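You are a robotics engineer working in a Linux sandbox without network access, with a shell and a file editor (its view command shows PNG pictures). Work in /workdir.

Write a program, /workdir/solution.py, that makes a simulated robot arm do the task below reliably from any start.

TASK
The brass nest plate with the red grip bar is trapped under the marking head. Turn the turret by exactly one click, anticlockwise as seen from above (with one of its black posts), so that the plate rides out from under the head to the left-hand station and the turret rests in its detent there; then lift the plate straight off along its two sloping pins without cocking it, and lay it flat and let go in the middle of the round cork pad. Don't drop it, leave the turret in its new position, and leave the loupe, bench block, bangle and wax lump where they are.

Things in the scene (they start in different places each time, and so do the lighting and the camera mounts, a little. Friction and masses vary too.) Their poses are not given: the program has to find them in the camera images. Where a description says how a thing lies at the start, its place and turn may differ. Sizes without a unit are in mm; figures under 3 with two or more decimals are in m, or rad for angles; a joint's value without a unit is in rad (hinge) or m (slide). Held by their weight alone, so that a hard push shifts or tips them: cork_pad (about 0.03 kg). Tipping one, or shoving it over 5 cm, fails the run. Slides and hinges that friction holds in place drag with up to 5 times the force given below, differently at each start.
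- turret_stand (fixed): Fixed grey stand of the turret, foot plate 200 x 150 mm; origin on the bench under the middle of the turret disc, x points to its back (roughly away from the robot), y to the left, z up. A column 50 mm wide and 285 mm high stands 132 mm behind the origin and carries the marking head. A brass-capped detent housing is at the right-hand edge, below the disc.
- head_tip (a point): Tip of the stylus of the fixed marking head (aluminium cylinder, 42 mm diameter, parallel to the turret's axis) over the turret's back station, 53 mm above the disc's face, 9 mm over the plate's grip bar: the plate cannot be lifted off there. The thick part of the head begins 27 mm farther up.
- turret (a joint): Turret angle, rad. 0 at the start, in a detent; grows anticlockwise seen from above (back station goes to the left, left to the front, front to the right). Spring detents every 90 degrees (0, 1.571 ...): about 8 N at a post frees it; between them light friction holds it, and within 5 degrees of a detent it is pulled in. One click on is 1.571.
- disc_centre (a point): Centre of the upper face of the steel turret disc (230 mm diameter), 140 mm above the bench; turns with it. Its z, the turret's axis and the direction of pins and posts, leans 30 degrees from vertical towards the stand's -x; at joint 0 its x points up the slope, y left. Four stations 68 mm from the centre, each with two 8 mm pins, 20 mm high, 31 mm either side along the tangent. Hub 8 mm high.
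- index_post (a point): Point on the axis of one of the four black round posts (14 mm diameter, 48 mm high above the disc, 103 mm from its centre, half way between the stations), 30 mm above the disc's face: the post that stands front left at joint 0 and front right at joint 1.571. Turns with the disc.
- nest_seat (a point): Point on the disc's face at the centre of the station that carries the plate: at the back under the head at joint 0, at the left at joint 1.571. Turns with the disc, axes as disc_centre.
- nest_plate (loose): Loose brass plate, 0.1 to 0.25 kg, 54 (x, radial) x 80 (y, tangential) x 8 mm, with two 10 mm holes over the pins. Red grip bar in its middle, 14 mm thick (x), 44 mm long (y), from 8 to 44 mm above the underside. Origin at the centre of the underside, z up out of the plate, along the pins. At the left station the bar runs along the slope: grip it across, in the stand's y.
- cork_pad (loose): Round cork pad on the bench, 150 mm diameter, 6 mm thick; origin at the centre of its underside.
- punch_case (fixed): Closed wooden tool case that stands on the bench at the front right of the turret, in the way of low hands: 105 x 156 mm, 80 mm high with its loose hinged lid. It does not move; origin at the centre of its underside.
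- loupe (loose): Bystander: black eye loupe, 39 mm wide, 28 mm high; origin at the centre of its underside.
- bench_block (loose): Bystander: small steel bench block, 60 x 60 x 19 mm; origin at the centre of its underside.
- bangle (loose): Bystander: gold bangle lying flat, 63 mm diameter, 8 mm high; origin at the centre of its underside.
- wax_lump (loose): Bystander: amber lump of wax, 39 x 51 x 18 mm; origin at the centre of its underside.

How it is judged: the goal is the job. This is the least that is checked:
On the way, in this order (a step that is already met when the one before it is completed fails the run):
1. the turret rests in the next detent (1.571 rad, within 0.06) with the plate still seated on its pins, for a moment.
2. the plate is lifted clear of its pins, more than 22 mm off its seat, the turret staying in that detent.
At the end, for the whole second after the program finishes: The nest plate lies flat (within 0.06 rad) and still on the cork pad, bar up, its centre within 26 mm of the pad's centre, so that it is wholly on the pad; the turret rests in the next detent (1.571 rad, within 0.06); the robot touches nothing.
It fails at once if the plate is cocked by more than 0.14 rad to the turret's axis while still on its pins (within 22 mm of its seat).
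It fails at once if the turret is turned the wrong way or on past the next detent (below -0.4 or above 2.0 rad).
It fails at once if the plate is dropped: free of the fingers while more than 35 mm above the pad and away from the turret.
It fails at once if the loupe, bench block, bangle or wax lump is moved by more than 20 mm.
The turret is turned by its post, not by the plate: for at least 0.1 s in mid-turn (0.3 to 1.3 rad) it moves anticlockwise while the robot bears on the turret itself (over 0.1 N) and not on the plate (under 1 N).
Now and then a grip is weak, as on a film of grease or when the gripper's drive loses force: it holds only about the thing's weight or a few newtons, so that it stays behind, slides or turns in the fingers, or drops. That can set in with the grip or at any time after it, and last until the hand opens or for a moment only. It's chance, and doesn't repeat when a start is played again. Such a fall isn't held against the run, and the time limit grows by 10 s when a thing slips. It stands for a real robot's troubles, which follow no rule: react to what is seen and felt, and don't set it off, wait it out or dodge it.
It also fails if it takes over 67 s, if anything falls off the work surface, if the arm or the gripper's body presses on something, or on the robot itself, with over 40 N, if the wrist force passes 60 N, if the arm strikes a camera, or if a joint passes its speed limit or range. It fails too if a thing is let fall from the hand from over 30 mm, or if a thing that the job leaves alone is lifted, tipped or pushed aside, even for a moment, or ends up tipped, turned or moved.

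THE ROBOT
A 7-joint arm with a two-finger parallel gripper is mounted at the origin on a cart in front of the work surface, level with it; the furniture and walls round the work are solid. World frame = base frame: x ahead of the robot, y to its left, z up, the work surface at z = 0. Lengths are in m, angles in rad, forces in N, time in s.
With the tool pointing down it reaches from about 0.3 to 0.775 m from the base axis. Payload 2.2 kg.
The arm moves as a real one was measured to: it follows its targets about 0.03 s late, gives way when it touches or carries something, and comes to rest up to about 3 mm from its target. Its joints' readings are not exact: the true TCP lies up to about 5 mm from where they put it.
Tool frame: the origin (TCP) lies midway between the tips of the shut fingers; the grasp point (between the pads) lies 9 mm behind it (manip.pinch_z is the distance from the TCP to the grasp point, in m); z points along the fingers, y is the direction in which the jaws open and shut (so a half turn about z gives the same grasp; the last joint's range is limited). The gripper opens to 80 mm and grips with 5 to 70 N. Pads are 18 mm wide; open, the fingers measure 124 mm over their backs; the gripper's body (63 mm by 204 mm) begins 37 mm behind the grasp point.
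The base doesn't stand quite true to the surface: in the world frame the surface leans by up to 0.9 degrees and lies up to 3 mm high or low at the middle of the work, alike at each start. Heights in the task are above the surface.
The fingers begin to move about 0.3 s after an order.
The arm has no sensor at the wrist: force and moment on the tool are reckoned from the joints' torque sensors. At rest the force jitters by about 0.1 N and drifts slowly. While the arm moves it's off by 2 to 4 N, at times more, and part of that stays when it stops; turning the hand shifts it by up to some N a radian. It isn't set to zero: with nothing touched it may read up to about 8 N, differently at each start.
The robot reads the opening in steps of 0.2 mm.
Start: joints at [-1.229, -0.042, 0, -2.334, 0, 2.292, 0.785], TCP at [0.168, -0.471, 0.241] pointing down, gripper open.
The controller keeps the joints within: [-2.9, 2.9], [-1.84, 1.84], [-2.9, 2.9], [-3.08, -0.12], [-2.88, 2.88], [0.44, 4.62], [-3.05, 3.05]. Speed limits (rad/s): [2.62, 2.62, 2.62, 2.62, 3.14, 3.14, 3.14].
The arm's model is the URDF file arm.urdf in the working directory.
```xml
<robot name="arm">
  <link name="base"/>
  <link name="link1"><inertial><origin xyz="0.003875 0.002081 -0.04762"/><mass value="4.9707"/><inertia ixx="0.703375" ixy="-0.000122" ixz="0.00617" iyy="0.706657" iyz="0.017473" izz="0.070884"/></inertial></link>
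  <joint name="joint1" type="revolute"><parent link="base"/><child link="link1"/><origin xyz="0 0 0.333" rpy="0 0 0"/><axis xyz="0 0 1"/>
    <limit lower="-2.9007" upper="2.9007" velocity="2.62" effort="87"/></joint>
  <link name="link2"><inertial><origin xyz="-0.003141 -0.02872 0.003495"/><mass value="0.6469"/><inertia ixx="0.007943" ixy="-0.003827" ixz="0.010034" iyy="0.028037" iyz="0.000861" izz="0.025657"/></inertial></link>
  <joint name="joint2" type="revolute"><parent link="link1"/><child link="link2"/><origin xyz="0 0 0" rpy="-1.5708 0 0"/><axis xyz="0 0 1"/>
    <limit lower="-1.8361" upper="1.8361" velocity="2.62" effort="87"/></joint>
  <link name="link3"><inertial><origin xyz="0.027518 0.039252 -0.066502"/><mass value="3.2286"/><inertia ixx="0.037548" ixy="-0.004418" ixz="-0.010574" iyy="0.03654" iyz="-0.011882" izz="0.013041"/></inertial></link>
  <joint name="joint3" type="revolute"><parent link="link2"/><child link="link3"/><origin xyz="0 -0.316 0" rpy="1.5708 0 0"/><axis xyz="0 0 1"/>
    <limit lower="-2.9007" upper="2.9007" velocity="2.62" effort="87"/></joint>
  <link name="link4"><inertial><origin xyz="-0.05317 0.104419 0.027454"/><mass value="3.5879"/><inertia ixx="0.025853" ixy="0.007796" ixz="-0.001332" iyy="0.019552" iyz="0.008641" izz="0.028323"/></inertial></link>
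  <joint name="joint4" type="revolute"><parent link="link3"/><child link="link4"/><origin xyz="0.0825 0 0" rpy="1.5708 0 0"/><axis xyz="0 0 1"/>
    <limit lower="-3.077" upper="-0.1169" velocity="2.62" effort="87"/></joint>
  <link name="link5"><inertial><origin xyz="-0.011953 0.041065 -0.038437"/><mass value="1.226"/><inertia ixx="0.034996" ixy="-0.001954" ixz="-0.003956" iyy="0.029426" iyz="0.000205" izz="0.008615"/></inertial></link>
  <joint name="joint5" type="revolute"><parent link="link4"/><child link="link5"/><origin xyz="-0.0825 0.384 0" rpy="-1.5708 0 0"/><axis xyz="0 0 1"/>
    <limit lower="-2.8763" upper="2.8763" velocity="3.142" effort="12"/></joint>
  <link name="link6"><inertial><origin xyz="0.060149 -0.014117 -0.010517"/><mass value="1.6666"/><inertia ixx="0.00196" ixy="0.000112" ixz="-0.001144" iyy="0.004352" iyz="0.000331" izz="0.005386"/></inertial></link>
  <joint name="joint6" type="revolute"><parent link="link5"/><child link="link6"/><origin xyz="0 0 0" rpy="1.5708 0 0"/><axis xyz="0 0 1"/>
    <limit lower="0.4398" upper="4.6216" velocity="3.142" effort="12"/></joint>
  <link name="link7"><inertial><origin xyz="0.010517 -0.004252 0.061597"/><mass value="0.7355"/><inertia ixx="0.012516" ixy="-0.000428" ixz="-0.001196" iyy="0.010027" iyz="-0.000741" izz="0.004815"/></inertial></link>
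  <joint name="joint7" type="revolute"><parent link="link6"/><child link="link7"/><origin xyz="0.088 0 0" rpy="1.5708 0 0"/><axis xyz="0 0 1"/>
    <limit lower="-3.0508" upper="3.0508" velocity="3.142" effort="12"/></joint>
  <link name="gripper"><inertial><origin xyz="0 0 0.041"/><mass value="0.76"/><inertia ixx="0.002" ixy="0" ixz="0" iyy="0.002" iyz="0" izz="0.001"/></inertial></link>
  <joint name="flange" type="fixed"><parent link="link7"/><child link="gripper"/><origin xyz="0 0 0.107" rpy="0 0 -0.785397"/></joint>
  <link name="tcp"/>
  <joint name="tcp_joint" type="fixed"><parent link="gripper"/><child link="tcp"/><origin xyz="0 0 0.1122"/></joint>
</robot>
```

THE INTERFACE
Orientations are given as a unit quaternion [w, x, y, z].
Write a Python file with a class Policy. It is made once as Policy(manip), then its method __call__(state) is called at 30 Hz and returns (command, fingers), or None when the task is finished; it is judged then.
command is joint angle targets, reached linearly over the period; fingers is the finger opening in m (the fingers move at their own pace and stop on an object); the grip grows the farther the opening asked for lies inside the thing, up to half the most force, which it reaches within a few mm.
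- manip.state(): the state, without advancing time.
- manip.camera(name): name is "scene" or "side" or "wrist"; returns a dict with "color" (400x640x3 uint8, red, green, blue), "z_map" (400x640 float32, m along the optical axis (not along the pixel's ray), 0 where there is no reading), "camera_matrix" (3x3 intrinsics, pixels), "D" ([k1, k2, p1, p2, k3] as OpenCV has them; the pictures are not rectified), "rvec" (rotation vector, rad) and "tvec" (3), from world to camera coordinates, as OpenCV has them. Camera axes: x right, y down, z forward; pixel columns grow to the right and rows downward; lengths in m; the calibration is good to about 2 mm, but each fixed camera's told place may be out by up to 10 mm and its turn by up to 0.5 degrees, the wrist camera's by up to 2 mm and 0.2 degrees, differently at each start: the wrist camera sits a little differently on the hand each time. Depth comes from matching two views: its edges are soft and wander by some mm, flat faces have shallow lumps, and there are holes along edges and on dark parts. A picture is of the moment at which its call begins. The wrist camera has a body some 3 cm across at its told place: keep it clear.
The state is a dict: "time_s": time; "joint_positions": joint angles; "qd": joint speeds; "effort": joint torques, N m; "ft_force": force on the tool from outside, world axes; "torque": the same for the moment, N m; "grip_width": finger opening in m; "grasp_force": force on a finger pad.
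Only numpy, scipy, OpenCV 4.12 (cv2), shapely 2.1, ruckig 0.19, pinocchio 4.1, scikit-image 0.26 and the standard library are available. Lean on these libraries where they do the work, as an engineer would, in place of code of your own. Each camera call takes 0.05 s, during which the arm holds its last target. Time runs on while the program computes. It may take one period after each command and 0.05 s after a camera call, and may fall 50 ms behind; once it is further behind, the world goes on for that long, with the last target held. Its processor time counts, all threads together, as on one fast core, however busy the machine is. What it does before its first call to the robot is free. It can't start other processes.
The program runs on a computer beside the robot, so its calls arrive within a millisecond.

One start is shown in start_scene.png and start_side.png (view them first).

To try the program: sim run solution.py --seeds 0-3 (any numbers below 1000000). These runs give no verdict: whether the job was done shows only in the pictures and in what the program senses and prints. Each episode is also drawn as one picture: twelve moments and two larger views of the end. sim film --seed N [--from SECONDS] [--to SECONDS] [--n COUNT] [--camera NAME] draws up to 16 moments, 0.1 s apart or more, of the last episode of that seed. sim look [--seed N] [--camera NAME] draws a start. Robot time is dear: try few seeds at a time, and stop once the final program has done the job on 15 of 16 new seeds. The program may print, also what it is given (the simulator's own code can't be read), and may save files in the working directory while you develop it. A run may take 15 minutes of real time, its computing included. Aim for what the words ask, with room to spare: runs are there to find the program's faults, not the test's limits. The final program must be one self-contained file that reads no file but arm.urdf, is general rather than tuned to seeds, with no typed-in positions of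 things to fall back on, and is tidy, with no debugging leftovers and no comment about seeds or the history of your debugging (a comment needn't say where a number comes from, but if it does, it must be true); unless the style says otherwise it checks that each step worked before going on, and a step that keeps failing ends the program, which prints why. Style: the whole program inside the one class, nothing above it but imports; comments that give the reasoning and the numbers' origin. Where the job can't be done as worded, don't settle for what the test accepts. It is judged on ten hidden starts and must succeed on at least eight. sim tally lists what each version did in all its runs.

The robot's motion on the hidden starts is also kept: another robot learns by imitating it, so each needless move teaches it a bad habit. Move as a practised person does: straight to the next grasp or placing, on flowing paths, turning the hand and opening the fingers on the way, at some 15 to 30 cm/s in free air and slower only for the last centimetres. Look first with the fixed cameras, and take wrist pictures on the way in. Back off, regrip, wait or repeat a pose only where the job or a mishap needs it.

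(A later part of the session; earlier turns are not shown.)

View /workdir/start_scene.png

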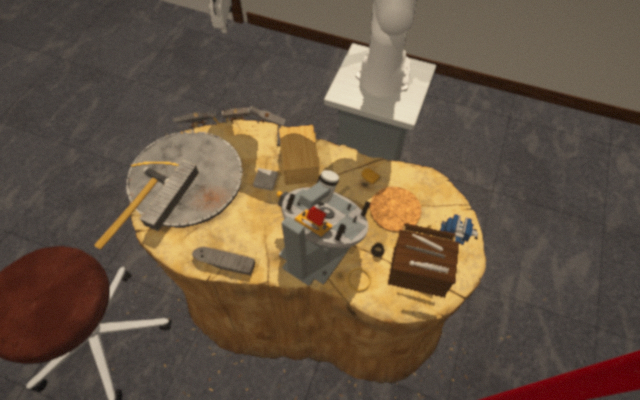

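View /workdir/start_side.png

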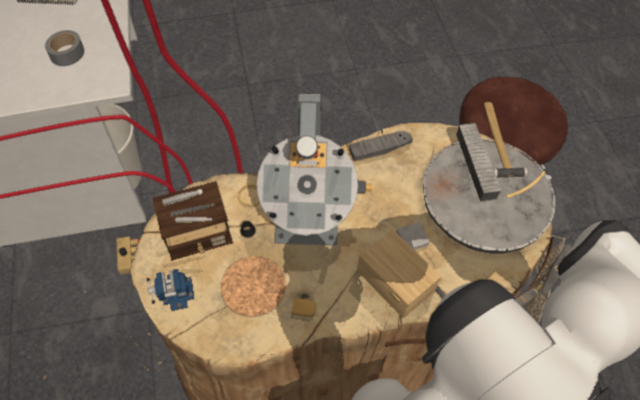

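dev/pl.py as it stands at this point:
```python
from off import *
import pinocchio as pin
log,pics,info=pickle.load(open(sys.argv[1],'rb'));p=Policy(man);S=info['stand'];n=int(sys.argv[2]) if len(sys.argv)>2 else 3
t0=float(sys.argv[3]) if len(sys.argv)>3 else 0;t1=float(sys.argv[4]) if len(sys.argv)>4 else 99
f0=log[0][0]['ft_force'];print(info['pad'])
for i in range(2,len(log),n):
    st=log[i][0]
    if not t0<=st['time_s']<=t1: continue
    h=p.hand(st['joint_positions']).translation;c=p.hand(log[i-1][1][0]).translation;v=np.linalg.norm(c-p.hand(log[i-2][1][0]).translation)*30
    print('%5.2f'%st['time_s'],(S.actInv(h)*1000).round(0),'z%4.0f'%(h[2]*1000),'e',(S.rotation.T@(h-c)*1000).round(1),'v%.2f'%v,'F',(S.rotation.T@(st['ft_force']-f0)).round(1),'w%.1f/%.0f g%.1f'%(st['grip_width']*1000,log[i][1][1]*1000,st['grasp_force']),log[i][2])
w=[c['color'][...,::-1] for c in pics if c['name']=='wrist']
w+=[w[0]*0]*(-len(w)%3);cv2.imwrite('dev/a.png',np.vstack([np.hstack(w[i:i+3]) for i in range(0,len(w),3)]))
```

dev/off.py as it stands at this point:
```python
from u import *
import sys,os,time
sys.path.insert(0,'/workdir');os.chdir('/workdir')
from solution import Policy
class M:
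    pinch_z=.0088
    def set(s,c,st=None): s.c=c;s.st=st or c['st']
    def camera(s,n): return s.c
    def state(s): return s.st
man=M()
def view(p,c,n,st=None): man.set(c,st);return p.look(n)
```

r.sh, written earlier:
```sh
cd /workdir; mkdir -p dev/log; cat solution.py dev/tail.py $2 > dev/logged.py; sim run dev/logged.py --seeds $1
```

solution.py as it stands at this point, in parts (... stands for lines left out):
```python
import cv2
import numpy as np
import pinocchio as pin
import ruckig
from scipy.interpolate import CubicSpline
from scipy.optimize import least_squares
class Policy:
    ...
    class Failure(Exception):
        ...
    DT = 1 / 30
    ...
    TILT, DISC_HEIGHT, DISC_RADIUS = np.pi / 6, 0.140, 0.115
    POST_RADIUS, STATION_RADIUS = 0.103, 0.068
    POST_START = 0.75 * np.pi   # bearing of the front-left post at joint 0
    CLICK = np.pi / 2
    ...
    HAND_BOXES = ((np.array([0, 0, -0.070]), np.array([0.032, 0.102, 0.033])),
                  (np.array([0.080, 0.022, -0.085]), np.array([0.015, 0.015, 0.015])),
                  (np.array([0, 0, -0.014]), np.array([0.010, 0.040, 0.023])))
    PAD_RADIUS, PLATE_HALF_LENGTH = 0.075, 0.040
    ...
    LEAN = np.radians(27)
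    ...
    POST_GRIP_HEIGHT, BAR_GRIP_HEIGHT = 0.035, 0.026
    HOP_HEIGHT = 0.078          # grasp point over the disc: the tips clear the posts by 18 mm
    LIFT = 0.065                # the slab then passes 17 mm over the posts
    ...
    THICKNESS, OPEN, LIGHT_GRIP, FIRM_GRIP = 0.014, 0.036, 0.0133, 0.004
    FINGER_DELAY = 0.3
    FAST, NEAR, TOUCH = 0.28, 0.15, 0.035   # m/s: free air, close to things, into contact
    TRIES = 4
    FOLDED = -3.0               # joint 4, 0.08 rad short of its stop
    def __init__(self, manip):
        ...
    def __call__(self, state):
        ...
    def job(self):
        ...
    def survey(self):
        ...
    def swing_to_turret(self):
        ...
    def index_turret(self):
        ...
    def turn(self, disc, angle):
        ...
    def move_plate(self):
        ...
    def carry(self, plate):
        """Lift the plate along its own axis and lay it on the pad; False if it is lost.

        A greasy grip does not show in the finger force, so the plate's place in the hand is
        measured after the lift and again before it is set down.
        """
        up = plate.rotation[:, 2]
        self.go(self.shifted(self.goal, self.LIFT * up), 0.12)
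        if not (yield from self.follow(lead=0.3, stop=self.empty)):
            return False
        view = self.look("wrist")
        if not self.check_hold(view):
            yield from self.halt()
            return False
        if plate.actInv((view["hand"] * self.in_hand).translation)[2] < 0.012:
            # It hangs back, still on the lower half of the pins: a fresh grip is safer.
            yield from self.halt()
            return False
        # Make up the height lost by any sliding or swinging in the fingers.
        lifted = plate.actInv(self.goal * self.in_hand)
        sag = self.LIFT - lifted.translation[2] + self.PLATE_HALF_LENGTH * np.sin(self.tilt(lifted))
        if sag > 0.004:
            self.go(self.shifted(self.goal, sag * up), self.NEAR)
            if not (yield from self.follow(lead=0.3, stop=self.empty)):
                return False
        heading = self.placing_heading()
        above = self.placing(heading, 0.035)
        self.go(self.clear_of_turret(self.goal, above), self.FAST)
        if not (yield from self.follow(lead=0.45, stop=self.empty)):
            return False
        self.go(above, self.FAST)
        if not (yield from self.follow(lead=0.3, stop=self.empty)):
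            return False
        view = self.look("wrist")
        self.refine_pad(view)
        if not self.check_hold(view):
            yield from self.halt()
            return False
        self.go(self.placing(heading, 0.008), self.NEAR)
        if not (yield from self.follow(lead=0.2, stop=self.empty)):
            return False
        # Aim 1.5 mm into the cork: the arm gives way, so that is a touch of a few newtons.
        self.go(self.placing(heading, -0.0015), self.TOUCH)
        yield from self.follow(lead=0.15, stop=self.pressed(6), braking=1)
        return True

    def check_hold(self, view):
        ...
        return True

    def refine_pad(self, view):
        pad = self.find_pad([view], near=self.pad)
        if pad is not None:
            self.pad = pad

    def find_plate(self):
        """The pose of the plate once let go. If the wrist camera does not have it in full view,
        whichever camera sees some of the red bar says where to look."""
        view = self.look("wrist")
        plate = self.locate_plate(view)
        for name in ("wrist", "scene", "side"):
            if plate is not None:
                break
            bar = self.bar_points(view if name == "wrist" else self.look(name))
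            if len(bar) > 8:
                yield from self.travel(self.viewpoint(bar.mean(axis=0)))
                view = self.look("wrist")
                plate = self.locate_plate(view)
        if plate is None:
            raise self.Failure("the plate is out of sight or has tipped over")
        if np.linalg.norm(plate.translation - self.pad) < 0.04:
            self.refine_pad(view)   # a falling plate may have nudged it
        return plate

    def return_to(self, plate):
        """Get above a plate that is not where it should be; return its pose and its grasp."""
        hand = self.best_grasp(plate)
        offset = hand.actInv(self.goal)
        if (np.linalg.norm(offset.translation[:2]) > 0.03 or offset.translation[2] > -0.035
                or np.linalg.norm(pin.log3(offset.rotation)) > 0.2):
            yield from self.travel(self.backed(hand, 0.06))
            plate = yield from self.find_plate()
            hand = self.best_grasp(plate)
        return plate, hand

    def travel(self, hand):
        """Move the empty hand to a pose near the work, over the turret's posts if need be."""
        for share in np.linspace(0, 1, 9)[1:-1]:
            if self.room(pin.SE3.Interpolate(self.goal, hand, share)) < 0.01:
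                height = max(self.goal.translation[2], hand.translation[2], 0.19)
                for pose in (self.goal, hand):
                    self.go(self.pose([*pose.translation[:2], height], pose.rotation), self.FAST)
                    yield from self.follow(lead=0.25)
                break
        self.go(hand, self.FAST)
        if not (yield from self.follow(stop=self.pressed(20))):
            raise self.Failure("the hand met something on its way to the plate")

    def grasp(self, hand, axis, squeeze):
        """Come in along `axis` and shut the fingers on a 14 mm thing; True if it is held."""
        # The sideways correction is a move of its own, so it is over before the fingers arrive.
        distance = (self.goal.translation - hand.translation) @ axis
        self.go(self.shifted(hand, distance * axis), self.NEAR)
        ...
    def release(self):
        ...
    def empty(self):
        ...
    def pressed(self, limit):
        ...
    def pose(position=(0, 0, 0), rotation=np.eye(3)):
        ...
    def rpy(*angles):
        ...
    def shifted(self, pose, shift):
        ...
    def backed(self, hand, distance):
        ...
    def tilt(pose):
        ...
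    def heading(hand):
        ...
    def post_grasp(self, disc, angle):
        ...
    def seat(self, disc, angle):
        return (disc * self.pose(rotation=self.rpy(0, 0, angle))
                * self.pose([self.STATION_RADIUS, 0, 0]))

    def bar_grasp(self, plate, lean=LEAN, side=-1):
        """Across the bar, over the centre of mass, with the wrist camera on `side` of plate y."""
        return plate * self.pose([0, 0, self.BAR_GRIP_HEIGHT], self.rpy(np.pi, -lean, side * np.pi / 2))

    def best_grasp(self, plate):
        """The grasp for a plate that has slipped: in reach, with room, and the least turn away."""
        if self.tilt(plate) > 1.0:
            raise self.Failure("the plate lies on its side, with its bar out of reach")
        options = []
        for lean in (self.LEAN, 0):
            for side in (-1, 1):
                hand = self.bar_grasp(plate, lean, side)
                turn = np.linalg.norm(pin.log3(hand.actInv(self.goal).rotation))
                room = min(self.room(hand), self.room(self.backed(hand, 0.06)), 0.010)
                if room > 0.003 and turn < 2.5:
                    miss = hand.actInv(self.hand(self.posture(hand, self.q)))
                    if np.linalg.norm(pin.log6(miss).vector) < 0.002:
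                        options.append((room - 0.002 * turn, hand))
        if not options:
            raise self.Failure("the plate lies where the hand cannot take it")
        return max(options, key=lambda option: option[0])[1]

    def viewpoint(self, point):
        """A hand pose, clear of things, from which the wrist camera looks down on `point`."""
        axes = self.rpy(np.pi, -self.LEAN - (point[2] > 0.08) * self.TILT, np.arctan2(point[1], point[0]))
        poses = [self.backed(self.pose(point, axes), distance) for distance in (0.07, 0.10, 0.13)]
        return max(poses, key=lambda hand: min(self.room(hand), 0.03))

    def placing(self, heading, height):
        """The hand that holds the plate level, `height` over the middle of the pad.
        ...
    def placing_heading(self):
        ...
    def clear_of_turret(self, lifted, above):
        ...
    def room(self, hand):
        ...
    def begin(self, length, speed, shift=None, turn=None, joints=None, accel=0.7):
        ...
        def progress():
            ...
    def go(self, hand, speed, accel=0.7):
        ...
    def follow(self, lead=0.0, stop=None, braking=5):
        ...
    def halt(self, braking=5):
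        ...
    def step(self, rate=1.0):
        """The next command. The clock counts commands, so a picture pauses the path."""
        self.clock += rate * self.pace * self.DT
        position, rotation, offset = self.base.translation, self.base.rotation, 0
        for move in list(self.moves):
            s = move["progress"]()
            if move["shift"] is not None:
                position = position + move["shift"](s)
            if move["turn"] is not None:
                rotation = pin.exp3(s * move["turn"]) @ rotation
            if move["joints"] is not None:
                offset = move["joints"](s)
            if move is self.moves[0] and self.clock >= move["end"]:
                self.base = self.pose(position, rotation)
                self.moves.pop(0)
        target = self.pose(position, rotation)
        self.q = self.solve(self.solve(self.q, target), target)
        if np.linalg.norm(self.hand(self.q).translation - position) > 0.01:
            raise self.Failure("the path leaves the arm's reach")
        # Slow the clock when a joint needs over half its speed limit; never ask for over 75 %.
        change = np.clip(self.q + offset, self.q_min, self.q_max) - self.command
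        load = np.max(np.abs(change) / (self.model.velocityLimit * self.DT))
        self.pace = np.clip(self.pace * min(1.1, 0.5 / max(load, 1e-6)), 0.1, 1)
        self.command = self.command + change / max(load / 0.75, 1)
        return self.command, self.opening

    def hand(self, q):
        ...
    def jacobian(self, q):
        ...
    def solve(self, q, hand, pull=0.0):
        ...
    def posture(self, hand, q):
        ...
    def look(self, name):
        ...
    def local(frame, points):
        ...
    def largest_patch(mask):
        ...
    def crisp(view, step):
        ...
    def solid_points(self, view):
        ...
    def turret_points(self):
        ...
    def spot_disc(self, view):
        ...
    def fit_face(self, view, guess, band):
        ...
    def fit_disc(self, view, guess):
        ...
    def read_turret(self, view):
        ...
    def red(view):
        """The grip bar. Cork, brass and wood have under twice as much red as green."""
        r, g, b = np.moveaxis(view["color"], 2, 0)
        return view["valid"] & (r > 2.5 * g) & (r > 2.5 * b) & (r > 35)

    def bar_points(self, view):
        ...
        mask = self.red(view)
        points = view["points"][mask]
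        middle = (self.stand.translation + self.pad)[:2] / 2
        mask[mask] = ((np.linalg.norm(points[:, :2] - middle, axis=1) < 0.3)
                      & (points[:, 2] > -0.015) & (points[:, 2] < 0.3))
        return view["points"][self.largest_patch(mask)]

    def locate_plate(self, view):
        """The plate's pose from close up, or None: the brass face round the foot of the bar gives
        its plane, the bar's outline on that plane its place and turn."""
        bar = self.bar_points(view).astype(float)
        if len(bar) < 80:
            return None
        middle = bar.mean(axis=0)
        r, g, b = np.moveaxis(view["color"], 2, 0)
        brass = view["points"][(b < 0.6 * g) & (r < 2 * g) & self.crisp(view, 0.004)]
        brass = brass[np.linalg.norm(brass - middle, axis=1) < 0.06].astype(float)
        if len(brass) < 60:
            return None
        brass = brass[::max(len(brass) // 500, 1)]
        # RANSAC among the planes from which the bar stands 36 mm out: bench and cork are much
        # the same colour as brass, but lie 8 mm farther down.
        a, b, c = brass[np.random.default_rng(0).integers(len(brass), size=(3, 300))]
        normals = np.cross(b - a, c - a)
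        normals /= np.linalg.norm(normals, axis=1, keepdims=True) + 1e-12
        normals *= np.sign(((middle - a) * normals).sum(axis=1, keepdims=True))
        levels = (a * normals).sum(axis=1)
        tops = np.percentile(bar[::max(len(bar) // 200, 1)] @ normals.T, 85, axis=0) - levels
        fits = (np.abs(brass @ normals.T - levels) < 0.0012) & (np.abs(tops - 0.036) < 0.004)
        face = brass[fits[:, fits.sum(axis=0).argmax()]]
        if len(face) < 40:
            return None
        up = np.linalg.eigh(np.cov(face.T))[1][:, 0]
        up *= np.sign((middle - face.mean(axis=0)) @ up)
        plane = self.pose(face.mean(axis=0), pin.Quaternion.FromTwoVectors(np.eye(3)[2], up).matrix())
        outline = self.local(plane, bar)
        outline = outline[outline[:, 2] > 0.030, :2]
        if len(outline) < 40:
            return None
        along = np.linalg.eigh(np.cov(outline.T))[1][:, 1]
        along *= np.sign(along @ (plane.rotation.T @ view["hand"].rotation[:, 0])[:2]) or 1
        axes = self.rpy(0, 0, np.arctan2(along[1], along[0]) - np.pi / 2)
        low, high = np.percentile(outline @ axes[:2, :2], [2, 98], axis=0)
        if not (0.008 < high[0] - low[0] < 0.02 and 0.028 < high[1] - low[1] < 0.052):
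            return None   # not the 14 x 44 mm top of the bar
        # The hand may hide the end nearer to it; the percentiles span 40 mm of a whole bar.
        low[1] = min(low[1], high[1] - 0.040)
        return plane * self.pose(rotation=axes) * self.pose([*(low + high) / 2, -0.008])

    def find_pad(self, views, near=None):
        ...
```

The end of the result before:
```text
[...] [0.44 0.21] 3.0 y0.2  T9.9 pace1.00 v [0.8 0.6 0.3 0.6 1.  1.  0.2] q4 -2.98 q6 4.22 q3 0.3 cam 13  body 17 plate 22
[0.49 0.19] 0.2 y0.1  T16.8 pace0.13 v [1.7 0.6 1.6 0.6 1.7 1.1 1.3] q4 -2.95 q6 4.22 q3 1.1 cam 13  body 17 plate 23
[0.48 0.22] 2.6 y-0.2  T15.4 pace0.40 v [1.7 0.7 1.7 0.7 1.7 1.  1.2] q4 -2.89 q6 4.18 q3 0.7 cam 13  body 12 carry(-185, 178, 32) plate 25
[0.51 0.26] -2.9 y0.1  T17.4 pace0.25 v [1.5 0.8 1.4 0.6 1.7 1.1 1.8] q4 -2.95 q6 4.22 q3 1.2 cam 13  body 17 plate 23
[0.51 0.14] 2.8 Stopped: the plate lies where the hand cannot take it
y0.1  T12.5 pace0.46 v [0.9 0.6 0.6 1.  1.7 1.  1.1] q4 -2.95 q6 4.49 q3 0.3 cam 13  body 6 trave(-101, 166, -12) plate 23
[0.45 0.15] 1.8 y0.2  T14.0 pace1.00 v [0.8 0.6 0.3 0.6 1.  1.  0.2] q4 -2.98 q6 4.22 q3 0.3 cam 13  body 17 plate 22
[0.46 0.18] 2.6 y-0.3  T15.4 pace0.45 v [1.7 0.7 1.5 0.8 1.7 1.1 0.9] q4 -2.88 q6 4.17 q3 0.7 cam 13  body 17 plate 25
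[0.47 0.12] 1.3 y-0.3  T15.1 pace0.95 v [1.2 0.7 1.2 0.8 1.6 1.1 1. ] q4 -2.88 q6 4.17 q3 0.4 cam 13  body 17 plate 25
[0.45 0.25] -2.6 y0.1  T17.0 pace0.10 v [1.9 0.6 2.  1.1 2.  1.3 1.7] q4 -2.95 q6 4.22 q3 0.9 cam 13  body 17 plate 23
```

```bash
cd /workdir; python - <<'E'
s=open('solution.py').read()
def one(a,b):
    global s
    assert s.count(a)==1,a
    s=s.replace(a,b)
def rep(a,b,new):
    global s
    i=s.index(a);j=s.index(b,i);s=s[:i]+new+s[j:]
rep('        view = self.look("wrist")\n        if not self.check_hold(view):\n            yield from self.halt()\n            return False\n        if plate.actInv','        # Make up the height','''        if not self.check_hold(self.look("wrist")):
            yield from self.halt()
            return False
''')
one("for lean in (self.LEAN, 0):","for lean in (self.LEAN, 0, np.pi / 4, -self.LEAN):")
one("over 75 %","over 65 %");one("load / 0.75","load / 0.65");one("over half its speed","over 45 % of its speed");one("0.5 / max(load","0.45 / max(load")
open('solution.py','w').write(s)
E
cat > dev/inj.py <<'E'

_Log = Policy
class Policy(_Log):
    t0=None; tt=None
    def __call__(s, st):
        r=super().__call__(st)
        if r is None: return r
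        if not hasattr(s,'mode'):
            for k in range(99):
                try: os.mkdir('dev/lock/%d'%k); break
                except FileExistsError: pass
            s.mode=MODES[k%len(MODES)]; print('MODE',s.mode)
        n=s.log[-1][2]; t=st['time_s']; kind,a,b,w=s.mode
        if s.t0 is None and (('carry' in n) if kind=='plate' else ('/turn' in n)): s.t0=t
        if s.t0 is not None and a<=t-s.t0<b: return r[0], max(w,r[1])
        return r
E
rm -rf dev/lock; mkdir dev/lock; (cat dev/inj.py; echo "MODES=[('plate',0,.5,.0155),('plate',.7,1.,.016),('plate',1.1,1.4,.016),('plate',1.5,1.8,.016),('plate',.6,.63,.0143),('post',.4,1.6,.05)]") > dev/inj1.py; sh dev/r.sh 20-25 dev/inj1.py | grep -v drawn
```

```text
seed 20: ran (13.1 s, 0.08 s of it while the program computed)
  peaks (forces smoothed over 0.04 s; joint_speed as a share of its limit): {'wrist_N': 10.74, 'joint_speed': 0.35}
  printed:
    MODE ('plate', 0.7, 1.0, 0.016)
    The plate slipped out of the grip.
    Stopped: the plate lies on its side, with its bar out of reach
    dev/log/1799214897960356885.pkl
seed 21: ran (15.63 s, 0.08 s of it while the program computed)
  peaks (forces smoothed over 0.04 s; joint_speed as a share of its limit): {'wrist_N': 10.04, 'joint_speed': 0.51}
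  printed:
    MODE ('plate', 0, 0.5, 0.0155)
    The plate slipped out of the grip.
    Done: the turret is one click on and the plate lies on the pad.
    dev/log/1799214902416945186.pkl
seed 22: ran (12.76 s, 0.07 s of it while the program computed)
  peaks (forces smoothed over 0.04 s; joint_speed as a share of its limit): {'wrist_N': 10.5, 'joint_speed': 0.39}
  printed:
    MODE ('plate', 1.5, 1.8, 0.016)
    The plate slipped out of the grip.
    Done: the turret is one click on and the plate lies on the pad.
    dev/log/1799214896053820766.pkl
seed 23: ran (19.36 s, 0.09 s of it while the program computed)
  peaks (forces smoothed over 0.04 s; joint_speed as a share of its limit): {'wrist_N': 13.13, 'joint_speed': 0.72}
  printed:
    MODE ('plate', 1.1, 1.4, 0.016)
    The plate slipped out of the grip.
    Done: the turret is one click on and the plate lies on the pad.
    dev/log/1799214906358264197.pkl
seed 24: ran (13.32 s, 0.07 s of it while the program computed)
  peaks (forces smoothed over 0.04 s; joint_speed as a share of its limit): {'wrist_N': 10.27, 'joint_speed': 0.35}
  printed:
    MODE ('plate', 0.6, 0.63, 0.0143)
    Done: the turret is one click on and the plate lies on the pad.
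    dev/log/1799214916780388691.pkl
seed 25: ran (17.51 s, 0.07 s of it while the program computed)
  peaks (forces smoothed over 0.04 s; joint_speed as a share of its limit): {'wrist_N': 12.67, 'joint_speed': 0.36}
  printed:
    MODE ('post', 0.4, 1.6, 0.05)
    The turret stands at 1.26 rad; taking the post again.
    Done: the turret is one click on and the plate lies on the pad.
    dev/log/1799214922821834949.pkl
6 run
```

```bash
cd /workdir; ls pics; python dev/pl.py dev/log/1799214897960356885.pkl 3 8.5 | tail -22; sim film --seed 20 --from 8.8 --to 12 --n 16 --camera scene
```

View /workdir/dev/a.png

```text
film_11_0.png
film_11_1.png
film_11_4.png
film_13_0.png
film_13_1.png
film_17_2.png
film_17_3.png
film_17_4.png
film_17_5.png
film_29_10.png
film_29_11.png
film_29_12.png
film_29_13.png
film_29_14.png
film_29_15.png
film_29_16.png
film_29_17.png
film_29_6.png
film_29_7.png
film_29_8.png
film_29_9.png
film_35_20.png
film_35_21.png
film_35_22.png
film_35_23.png
film_35_24.png
film_35_25.png
look_1.png
look_2.png
look_3.png
 9.40 [-80. 130. 113.] z 199 e [ 4.6 -2.4 -2.7] v0.27 F [-4.6 -6.8 -0.5] w16.0/4 g0.0 move_plate/carry/follow
 9.50 [-100.  145.  120.] z 194 e [ 2.9 -1.8 -1.7] v0.21 F [-6.2 -5.  -1. ] w12.5/4 g0.0 move_plate/carry/follow
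 9.60 [-115.  155.  123.] z 190 e [ 0.3 -0.4  0. ] v0.11 F [-6.5 -5.3 -1.6] w5.4/4 g0.0 move_plate/carry/follow/halt
 9.70 [-120.  157.  122.] z 187 e [-1.8  0.2  0. ] v0.00 F [-6.3 -6.5 -2.3] w4.2/36 g0.0 move_plate/release
 9.80 [-118.  156.  122.] z 187 e [-0.5 -1.1 -0.2] v0.00 F [-5.6 -7.6 -1.9] w3.9/36 g0.0 move_plate/release
 9.90 [-118.  156.  122.] z 188 e [-0.3 -1.  -0.1] v0.00 F [-5.8 -7.3 -1.5] w3.9/36 g0.0 move_plate/release
10.00 [-118.  156.  122.] z 188 e [-0.3 -0.8 -0.1] v0.00 F [-5.7 -7.2 -1.5] w3.9/36 g0.0 move_plate/release
10.10 [-118.  156.  122.] z 188 e [-0.3 -0.8 -0.1] v0.00 F [-5.8 -7.1 -1.7] w10.1/36 g0.0 move_plate/release
10.20 [-118.  156.  122.] z 188 e [-0.3 -0.8 -0.1] v0.00 F [-5.8 -7.2 -1.8] w19.7/36 g0.0 move_plate/release
10.35 [-118.  156.  122.] z 187 e [-0.2 -0.7  0.1] v0.01 F [-5.8 -7.3 -1.5] w33.7/36 g0.0 move_plate/find_plate/travel/follow
10.45 [-119.  156.  121.] z 186 e [0.5 0.4 1.7] v0.06 F [-6.2 -6.8 -0.9] w35.7/36 g0.0 move_plate/find_plate/travel/follow
10.55 [-124.  153.  116.] z 179 e [0.8 1.4 3.6] v0.12 F [-5.8 -6.8 -0.8] w35.9/36 g0.0 move_plate/find_plate/travel/follow
10.65 [-133.  146.  104.] z 164 e [0.4 1.5 5. ] v0.19 F [-5.8 -5.8 -0. ] w35.9/36 g0.0 move_plate/find_plate/travel/follow
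10.75 [-145.  136.   88.] z 144 e [0.2 1.2 5.3] v0.23 F [-5.9 -7.2  1. ] w35.9/36 g0.0 move_plate/find_plate/travel/follow
10.85 [-157.  126.   71.] z 123 e [0.  0.6 4.4] v0.22 F [-6.1 -6.7  0.2] w35.9/36 g0.0 move_plate/find_plate/travel/follow
10.95 [-166.  117.   55.] z 105 e [-0.3 -0.4  2.5] v0.16 F [-6.1 -6.5  0.2] w35.9/36 g0.0 move_plate/find_plate/travel/follow
11.05 [-172.  112.   45.] z  94 e [-0.3 -1.3  0.6] v0.09 F [-7.  -8.4  1.2] w35.9/36 g0.0 move_plate/find_plate/travel/follow
11.15 [-174.  110.   41.] z  89 e [-0.4 -1.6 -0.5] v0.02 F [-6.2 -8.4  1.5] w35.9/36 g0.0 move_plate/find_plate/travel/follow
11.25 [-175.  110.   41.] z  88 e [-0.4 -1.  -0.4] v0.00 F [-6.3 -7.9  2.8] w35.9/36 g0.0 move_plate/find_plate/travel/follow
11.45 [-175.  110.   41.] z  88 e [ 0.3 -0.5 -0.3] v0.02 F [-6.3 -7.7  2.5] w35.9/36 g0.0 move_plate/find_plate/travel/follow
11.55 [-177.  110.   41.] z  87 e [ 2.3 -0.1 -0.2] v0.05 F [-5.3 -7.7  2.3] w35.9/36 g0.0 move_plate/find_plate/travel/follow
11.65 [-181.  108.   41.] z  85 e [ 1.3 -0.6  0. ] v0.03 F [-5.8 -5.8  2.1] w35.9/36 g0.0 move_plate/find_plate/travel/follow
picture: /workdir/pics/part_0_20.png
```

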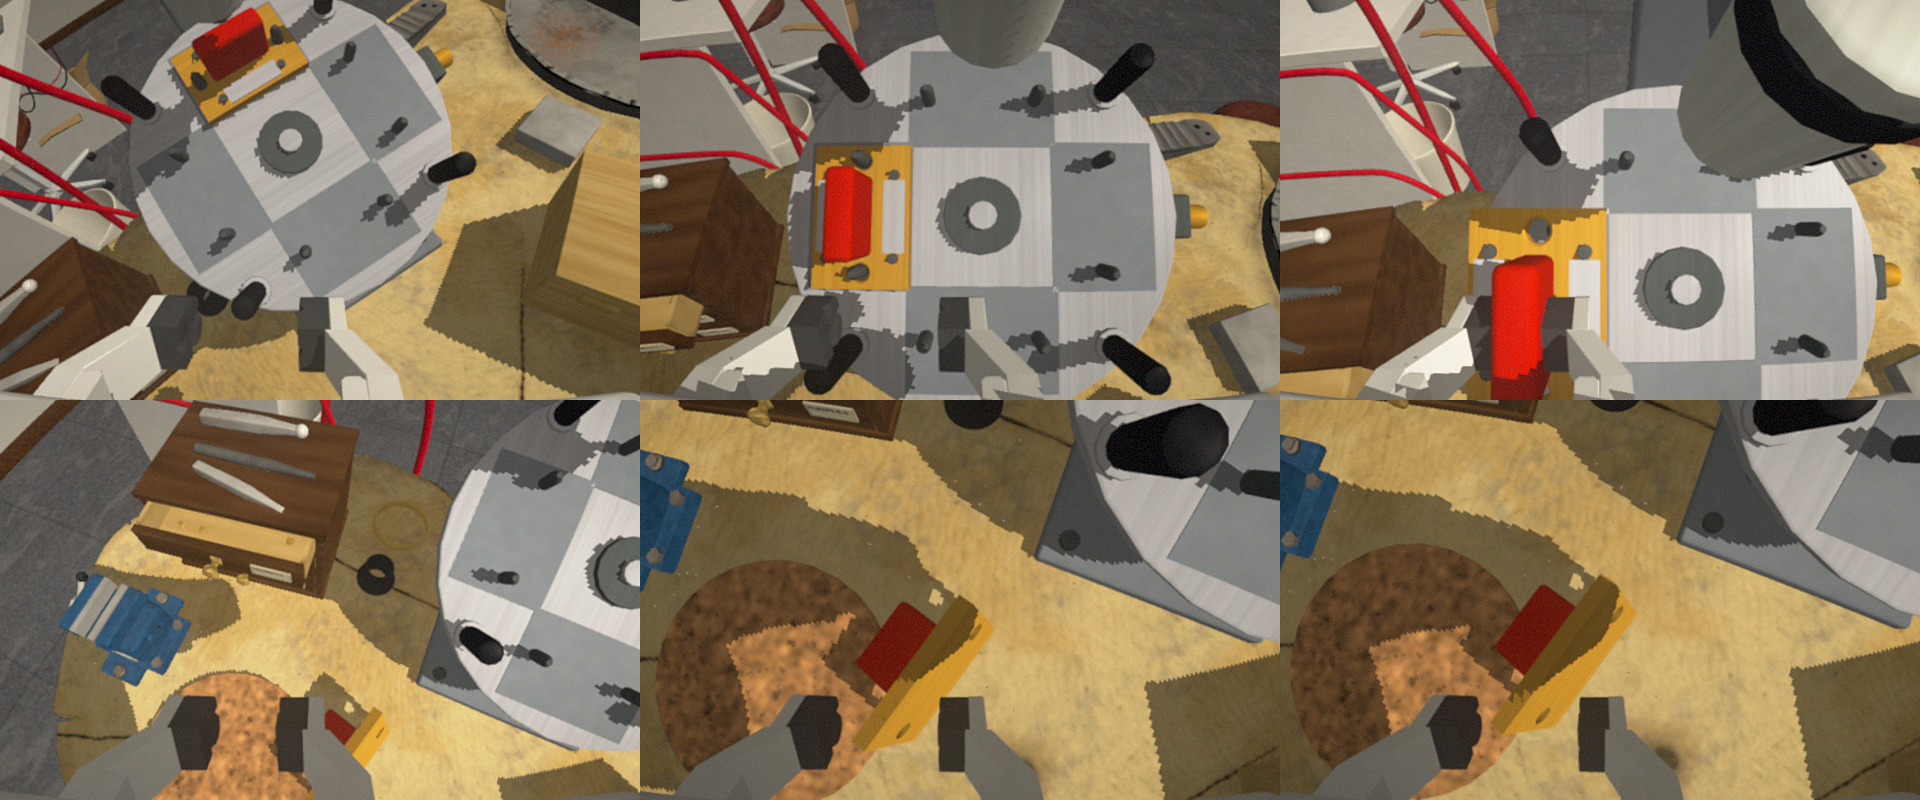

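```bash
cd /workdir; python - <<'E'
s=open('solution.py').read()
def one(a,b):
    global s
    assert s.count(a)==1,a
    s=s.replace(a,b)
def rep(a,b,new):
    global s
    i=s.index(a);j=s.index(b,i);s=s[:i]+new+s[j:]
rep('    def find_plate','    def return_to','''    def find_plate(self):
        """The pose of the plate once let go, rolling it upright if it has fallen on its side."""
        for _ in range(self.TRIES):
            view = self.look("wrist")
            plate, ridge = self.locate_plate(view), self.locate_ridge(view)
            if plate is not None and self.tilt(plate) < 1.0:
                if np.linalg.norm(plate.translation - self.pad) < 0.04:
                    self.refine_pad(view)   # a falling plate may have nudged it
                return plate
            if ridge is not None:
                yield from self.roll_upright(ridge)
                continue
            # Not in full view: whichever camera sees some of the red bar says where to look.
            bar = self.bar_points(view)
            for name in ("scene", "side"):
                if len(bar) < 8:
                    bar = self.bar_points(self.look(name))
            if len(bar) < 8:
                break
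            yield from self.travel(self.viewpoint(bar.mean(axis=0)))
        raise self.Failure("the plate is out of sight, or lies so that its bar cannot be taken")

    def roll_upright(self, ridge):
        """A plate on its side leans 29 degrees over its bar. Straddle the bar and push the raised
        edge over; past 20 degrees on the other side the plate falls back on its underside."""
        print("The plate lies on its side; rolling it upright.")
        height = ridge.translation[2]
        starts = [ridge * self.pose([-0.024, 0, 0.009 - 0.35 * height], self.rpy(np.pi, -lean, heading))
                  for lean, heading in ((0, 0), (0, np.pi), (self.LEAN, 0), (-self.LEAN, np.pi))]
        push = (0.024 + 0.8 * height) * ridge.rotation[:, 0]
        hand = self.easiest(starts, push)
        self.opening = 0.056 if height < 0.063 else 0.030   # the bar lies lengthwise, or on end
        yield from self.travel(self.backed(hand, 0.045))
        for pose, speed in ((hand, self.NEAR), (self.shifted(hand, push), 0.06)):
            self.go(pose, speed)
            if not (yield from self.follow(stop=self.pressed(12))):
                break
        self.opening = self.OPEN if height > 0.063 else self.opening
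        self.go(self.shifted(self.goal, [0, 0, 0.06]), self.NEAR)
        yield from self.follow()
        self.opening = self.OPEN

''')
one("        self.opening = self.OPEN if height > 0.063 else self.opening\n","")
rep('    def best_grasp','    def viewpoint','''    def best_grasp(self, plate):
        """The grasp for a plate that has slipped, however it is turned."""
        return self.easiest([self.bar_grasp(plate, lean, side) for side in (-1, 1)
                             for lean in (self.LEAN, 0, np.pi / 4, -self.LEAN)])

    def easiest(self, hands, push=(0, 0, 0)):
        """Of these hand poses, the one in reach with 10 mm of room (or the most) and least turn."""
        options = []
        for hand in hands:
            turn = np.linalg.norm(pin.log3(hand.actInv(self.goal).rotation))
            room = min(self.room(hand), self.room(self.backed(hand, 0.06)),
                       self.room(self.shifted(hand, push)), 0.010)
            if room > 0.003 and turn < 2.5:
                options.append((room - 0.002 * turn, hand))
        for _, hand in sorted(options, key=lambda option: -option[0]):
            miss = hand.actInv(self.hand(self.posture(hand, self.q)))
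            if np.linalg.norm(pin.log6(miss).vector) < 0.002:
                return hand
        raise self.Failure("the plate lies where the hand cannot get at it")

''')
one("(0.07, 0.10, 0.13)","(0.09, 0.12, 0.15)")
rep('''        r, g, b = np.moveaxis(view["color"], 2, 0)
        brass =''','        if len(brass) < 60','''        brass = self.brass_points(view, middle, 0.06)
''')
one('''    def locate_plate(''','''    def brass_points(self, view, centre, radius):
        """Yellowish points near `centre`; cork and the wooden bench pass this test too."""
        r, g, b = np.moveaxis(view["color"], 2, 0)
        points = view["points"][(b < 0.6 * g) & (r < 2 * g) & self.crisp(view, 0.004)]
        return points[np.linalg.norm(points - centre, axis=1) < radius].astype(float)

    def locate_ridge(self, view):
        """The raised edge of a plate that lies on its side on the bench, or None: a frame at the
        middle of that edge, y along it and x level, pointing away from the bar."""
        bar = self.bar_points(view)
        if len(bar) < 30 or np.median(bar[:, 2]) > 0.06:
            return None
        brass = self.brass_points(view, bar.mean(axis=0), 0.08)
        brass = brass[brass[:, 2] > 0.03]
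        if len(brass) < 40:
            return None
        top = np.percentile(brass[:, 2], 97)
        edge = brass[brass[:, 2] > top - 0.012, :2]
        spread, axes = np.linalg.eigh(np.cov(edge.T))
        across = axes[:, 0] * np.sign((edge.mean(axis=0) - bar.mean(axis=0)[:2]) @ axes[:, 0])
        ridge = self.pose([0, 0, top], self.rpy(0, 0, np.arctan2(across[1], across[0])))
        low, high = np.percentile(edge @ ridge.rotation[:2, :2], [1, 99], axis=0)
        # On its long side the plate stands 51 mm high, on its short side 75 mm.
        length = 0.080 if top < 0.063 else 0.054
        if not (0.04 < top < 0.09 and abs(high[1] - low[1] - length) < 0.012 and spread[0] < 0.008 ** 2):
            return None
        return ridge * self.pose([low[0], (low[1] + high[1]) / 2, 0])

    def locate_plate(''')
open('solution.py','w').write(s)
E
cat > dev/t6.py <<'E'
from off import *
import pinocchio as pin
log,pics,info=pickle.load(open(sys.argv[1],'rb'));p=Policy(man);S=p.stand=info['stand'];p.pad=info['pad']
for c in pics[2:]:
    v=view(p,c,c['name']);b=p.bar_points(v);print(c['name'],'%.1f'%c['st']['time_s'],len(b),b.mean(0) if len(b) else '',end=' ')
    if c['name']=='wrist':
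        for T in(p.locate_plate(v),p.locate_ridge(v)): print('|',None if T is None else (T.translation,pin.rpy.matrixToRpy(T.rotation).round(2)),end=' ')
    print()
E
python dev/t6.py dev/log/1799214897960356885.pkl
```

```text
wrist 2.9 732 [0.6623 0.0397 0.2026] | (array([0.6831, 0.0396, 0.1734]), array([0.  , 0.52, 3.13])) | None 
wrist 7.1 1049 [0.6071 0.1043 0.1728] | (array([0.6263, 0.1058, 0.1401]), array([ 0.52,  0.01, -1.62])) | None 
wrist 8.7 1915 [0.5877 0.1086 0.2178] | (array([0.6059, 0.1092, 0.1805]), array([ 0.52,  0.  , -1.61])) | None 
wrist 10.2 121 [0.4863 0.1674 0.0266] | None | None 
wrist 11.2 839 [0.4748 0.1743 0.0247] | None | (array([0.4703, 0.1607, 0.0545]), array([ 0.  ,  0.  , -1.87])) 
scene 11.3 152 [0.4787 0.1654 0.0217] 
wrist 11.8 838 [0.4747 0.1748 0.0247] | (array([0.4761, 0.1813, 0.0609]), array([3.13, 0.01, 1.25])) | (array([0.4701, 0.1608, 0.0543]), array([ 0.  ,  0.  , -1.88]))
```

```bash
cd /workdir; python - <<'E'
s=open('solution.py').read()
i=s.index('            plate, ridge = self.locate_plate');j=s.index('            # Not in full view')
s=s[:i]+'''            ridge = self.locate_ridge(view)
            if ridge is not None:
                yield from self.roll_upright(ridge)
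                continue
            plate = self.locate_plate(view)
            if plate is not None and self.tilt(plate) < 1.0:
                if np.linalg.norm(plate.translation - self.pad) < 0.04:
                    self.refine_pad(view)   # a falling plate may have nudged it
                return plate
'''+s[j:]
s=s.replace('''        for _ in range(self.TRIES):
            view = self.look("wrist")
            ridge''','''        for _ in range(self.TRIES + 1):
            view = self.look("wrist")
            ridge''')
open('solution.py','w').write(s)
E
rm -rf dev/lock; mkdir dev/lock; (cat dev/inj.py; echo "MODES=[('plate',.7,1.,.016)]") > dev/inj1.py; sh dev/r.sh 20-21 dev/inj1.py | grep -v drawn;  (cat dev/inj.py; echo "MODES=[('plate',.3,.6,.016),('plate',.5,.8,.016),('plate',.6,.9,.016),('plate',.85,1.15,.016)]") > dev/inj1.py; sh dev/r.sh 26-29 dev/inj1.py
```

```text
seed 20: ran (12.57 s, 0.05 s of it while the program computed)
  peaks (forces smoothed over 0.04 s; joint_speed as a share of its limit): {'wrist_N': 10.78, 'joint_speed': 0.35}
  printed:
    MODE ('plate', 0.7, 1.0, 0.016)
    The plate slipped out of the grip.
    The plate lies on its side; rolling it upright.
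    Stopped: the plate lies where the hand cannot get at it
    dev/log/1799215031322560489.pkl
seed 21: ran (18.84 s, 0.06 s of it while the program computed)
  peaks (forces smoothed over 0.04 s; joint_speed as a share of its limit): {'wrist_N': 10.04, 'joint_speed': 0.64}
  printed:
    MODE ('plate', 0.7, 1.0, 0.016)
    The plate slipped out of the grip.
    The plate lies on its side; rolling it upright.
    Stopped: the plate is out of sight, or lies so that its bar cannot be taken
    dev/log/1799215040274072609.pkl
2 run
seed 26: ran (11.52 s, 0.08 s of it while the program computed)
  peaks (forces smoothed over 0.04 s; joint_speed as a share of its limit): {'wrist_N': 13.35, 'joint_speed': 0.35}
  printed:
    MODE ('plate', 0.85, 1.15, 0.016)
    The plate slipped out of the grip.
    Stopped: the plate lies where the hand cannot get at it
    dev/log/1799215066900595650.pkl
seed 27: ran (11.12 s, 0.09 s of it while the program computed)
  peaks (forces smoothed over 0.04 s; joint_speed as a share of its limit): {'wrist_N': 12.14, 'joint_speed': 0.37}
  printed:
    MODE ('plate', 0.3, 0.6, 0.016)
    The plate slipped out of the grip.
    Stopped: the plate lies where the hand cannot get at it
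    dev/log/1799215066604327728.pkl
seed 28: ran (11.49 s, 0.09 s of it while the program computed)
  peaks (forces smoothed over 0.04 s; joint_speed as a share of its limit): {'wrist_N': 13.16, 'joint_speed': 0.4}
  printed:
    MODE ('plate', 0.5, 0.8, 0.016)
    The plate slipped out of the grip.
    Stopped: the plate lies where the hand cannot get at it
    dev/log/1799215065552456225.pkl
seed 29: ran (15.46 s, 0.09 s of it while the program computed)
  peaks (forces smoothed over 0.04 s; joint_speed as a share of its limit): {'wrist_N': 11.79, 'joint_speed': 0.41}
  printed:
    MODE ('plate', 0.6, 0.9, 0.016)
    The plate slipped out of the grip.
    Done: the turret is one click on and the plate lies on the pad.
    dev/log/1799215084930224775.pkl
seed 26 drawn, picture: /workdir/pics/film_41_26.png
seed 27 drawn, picture: /workdir/pics/film_41_27.png
seed 28 drawn, picture: /workdir/pics/film_41_28.png
seed 29 drawn, picture: /workdir/pics/film_41_29.png
4 run
```

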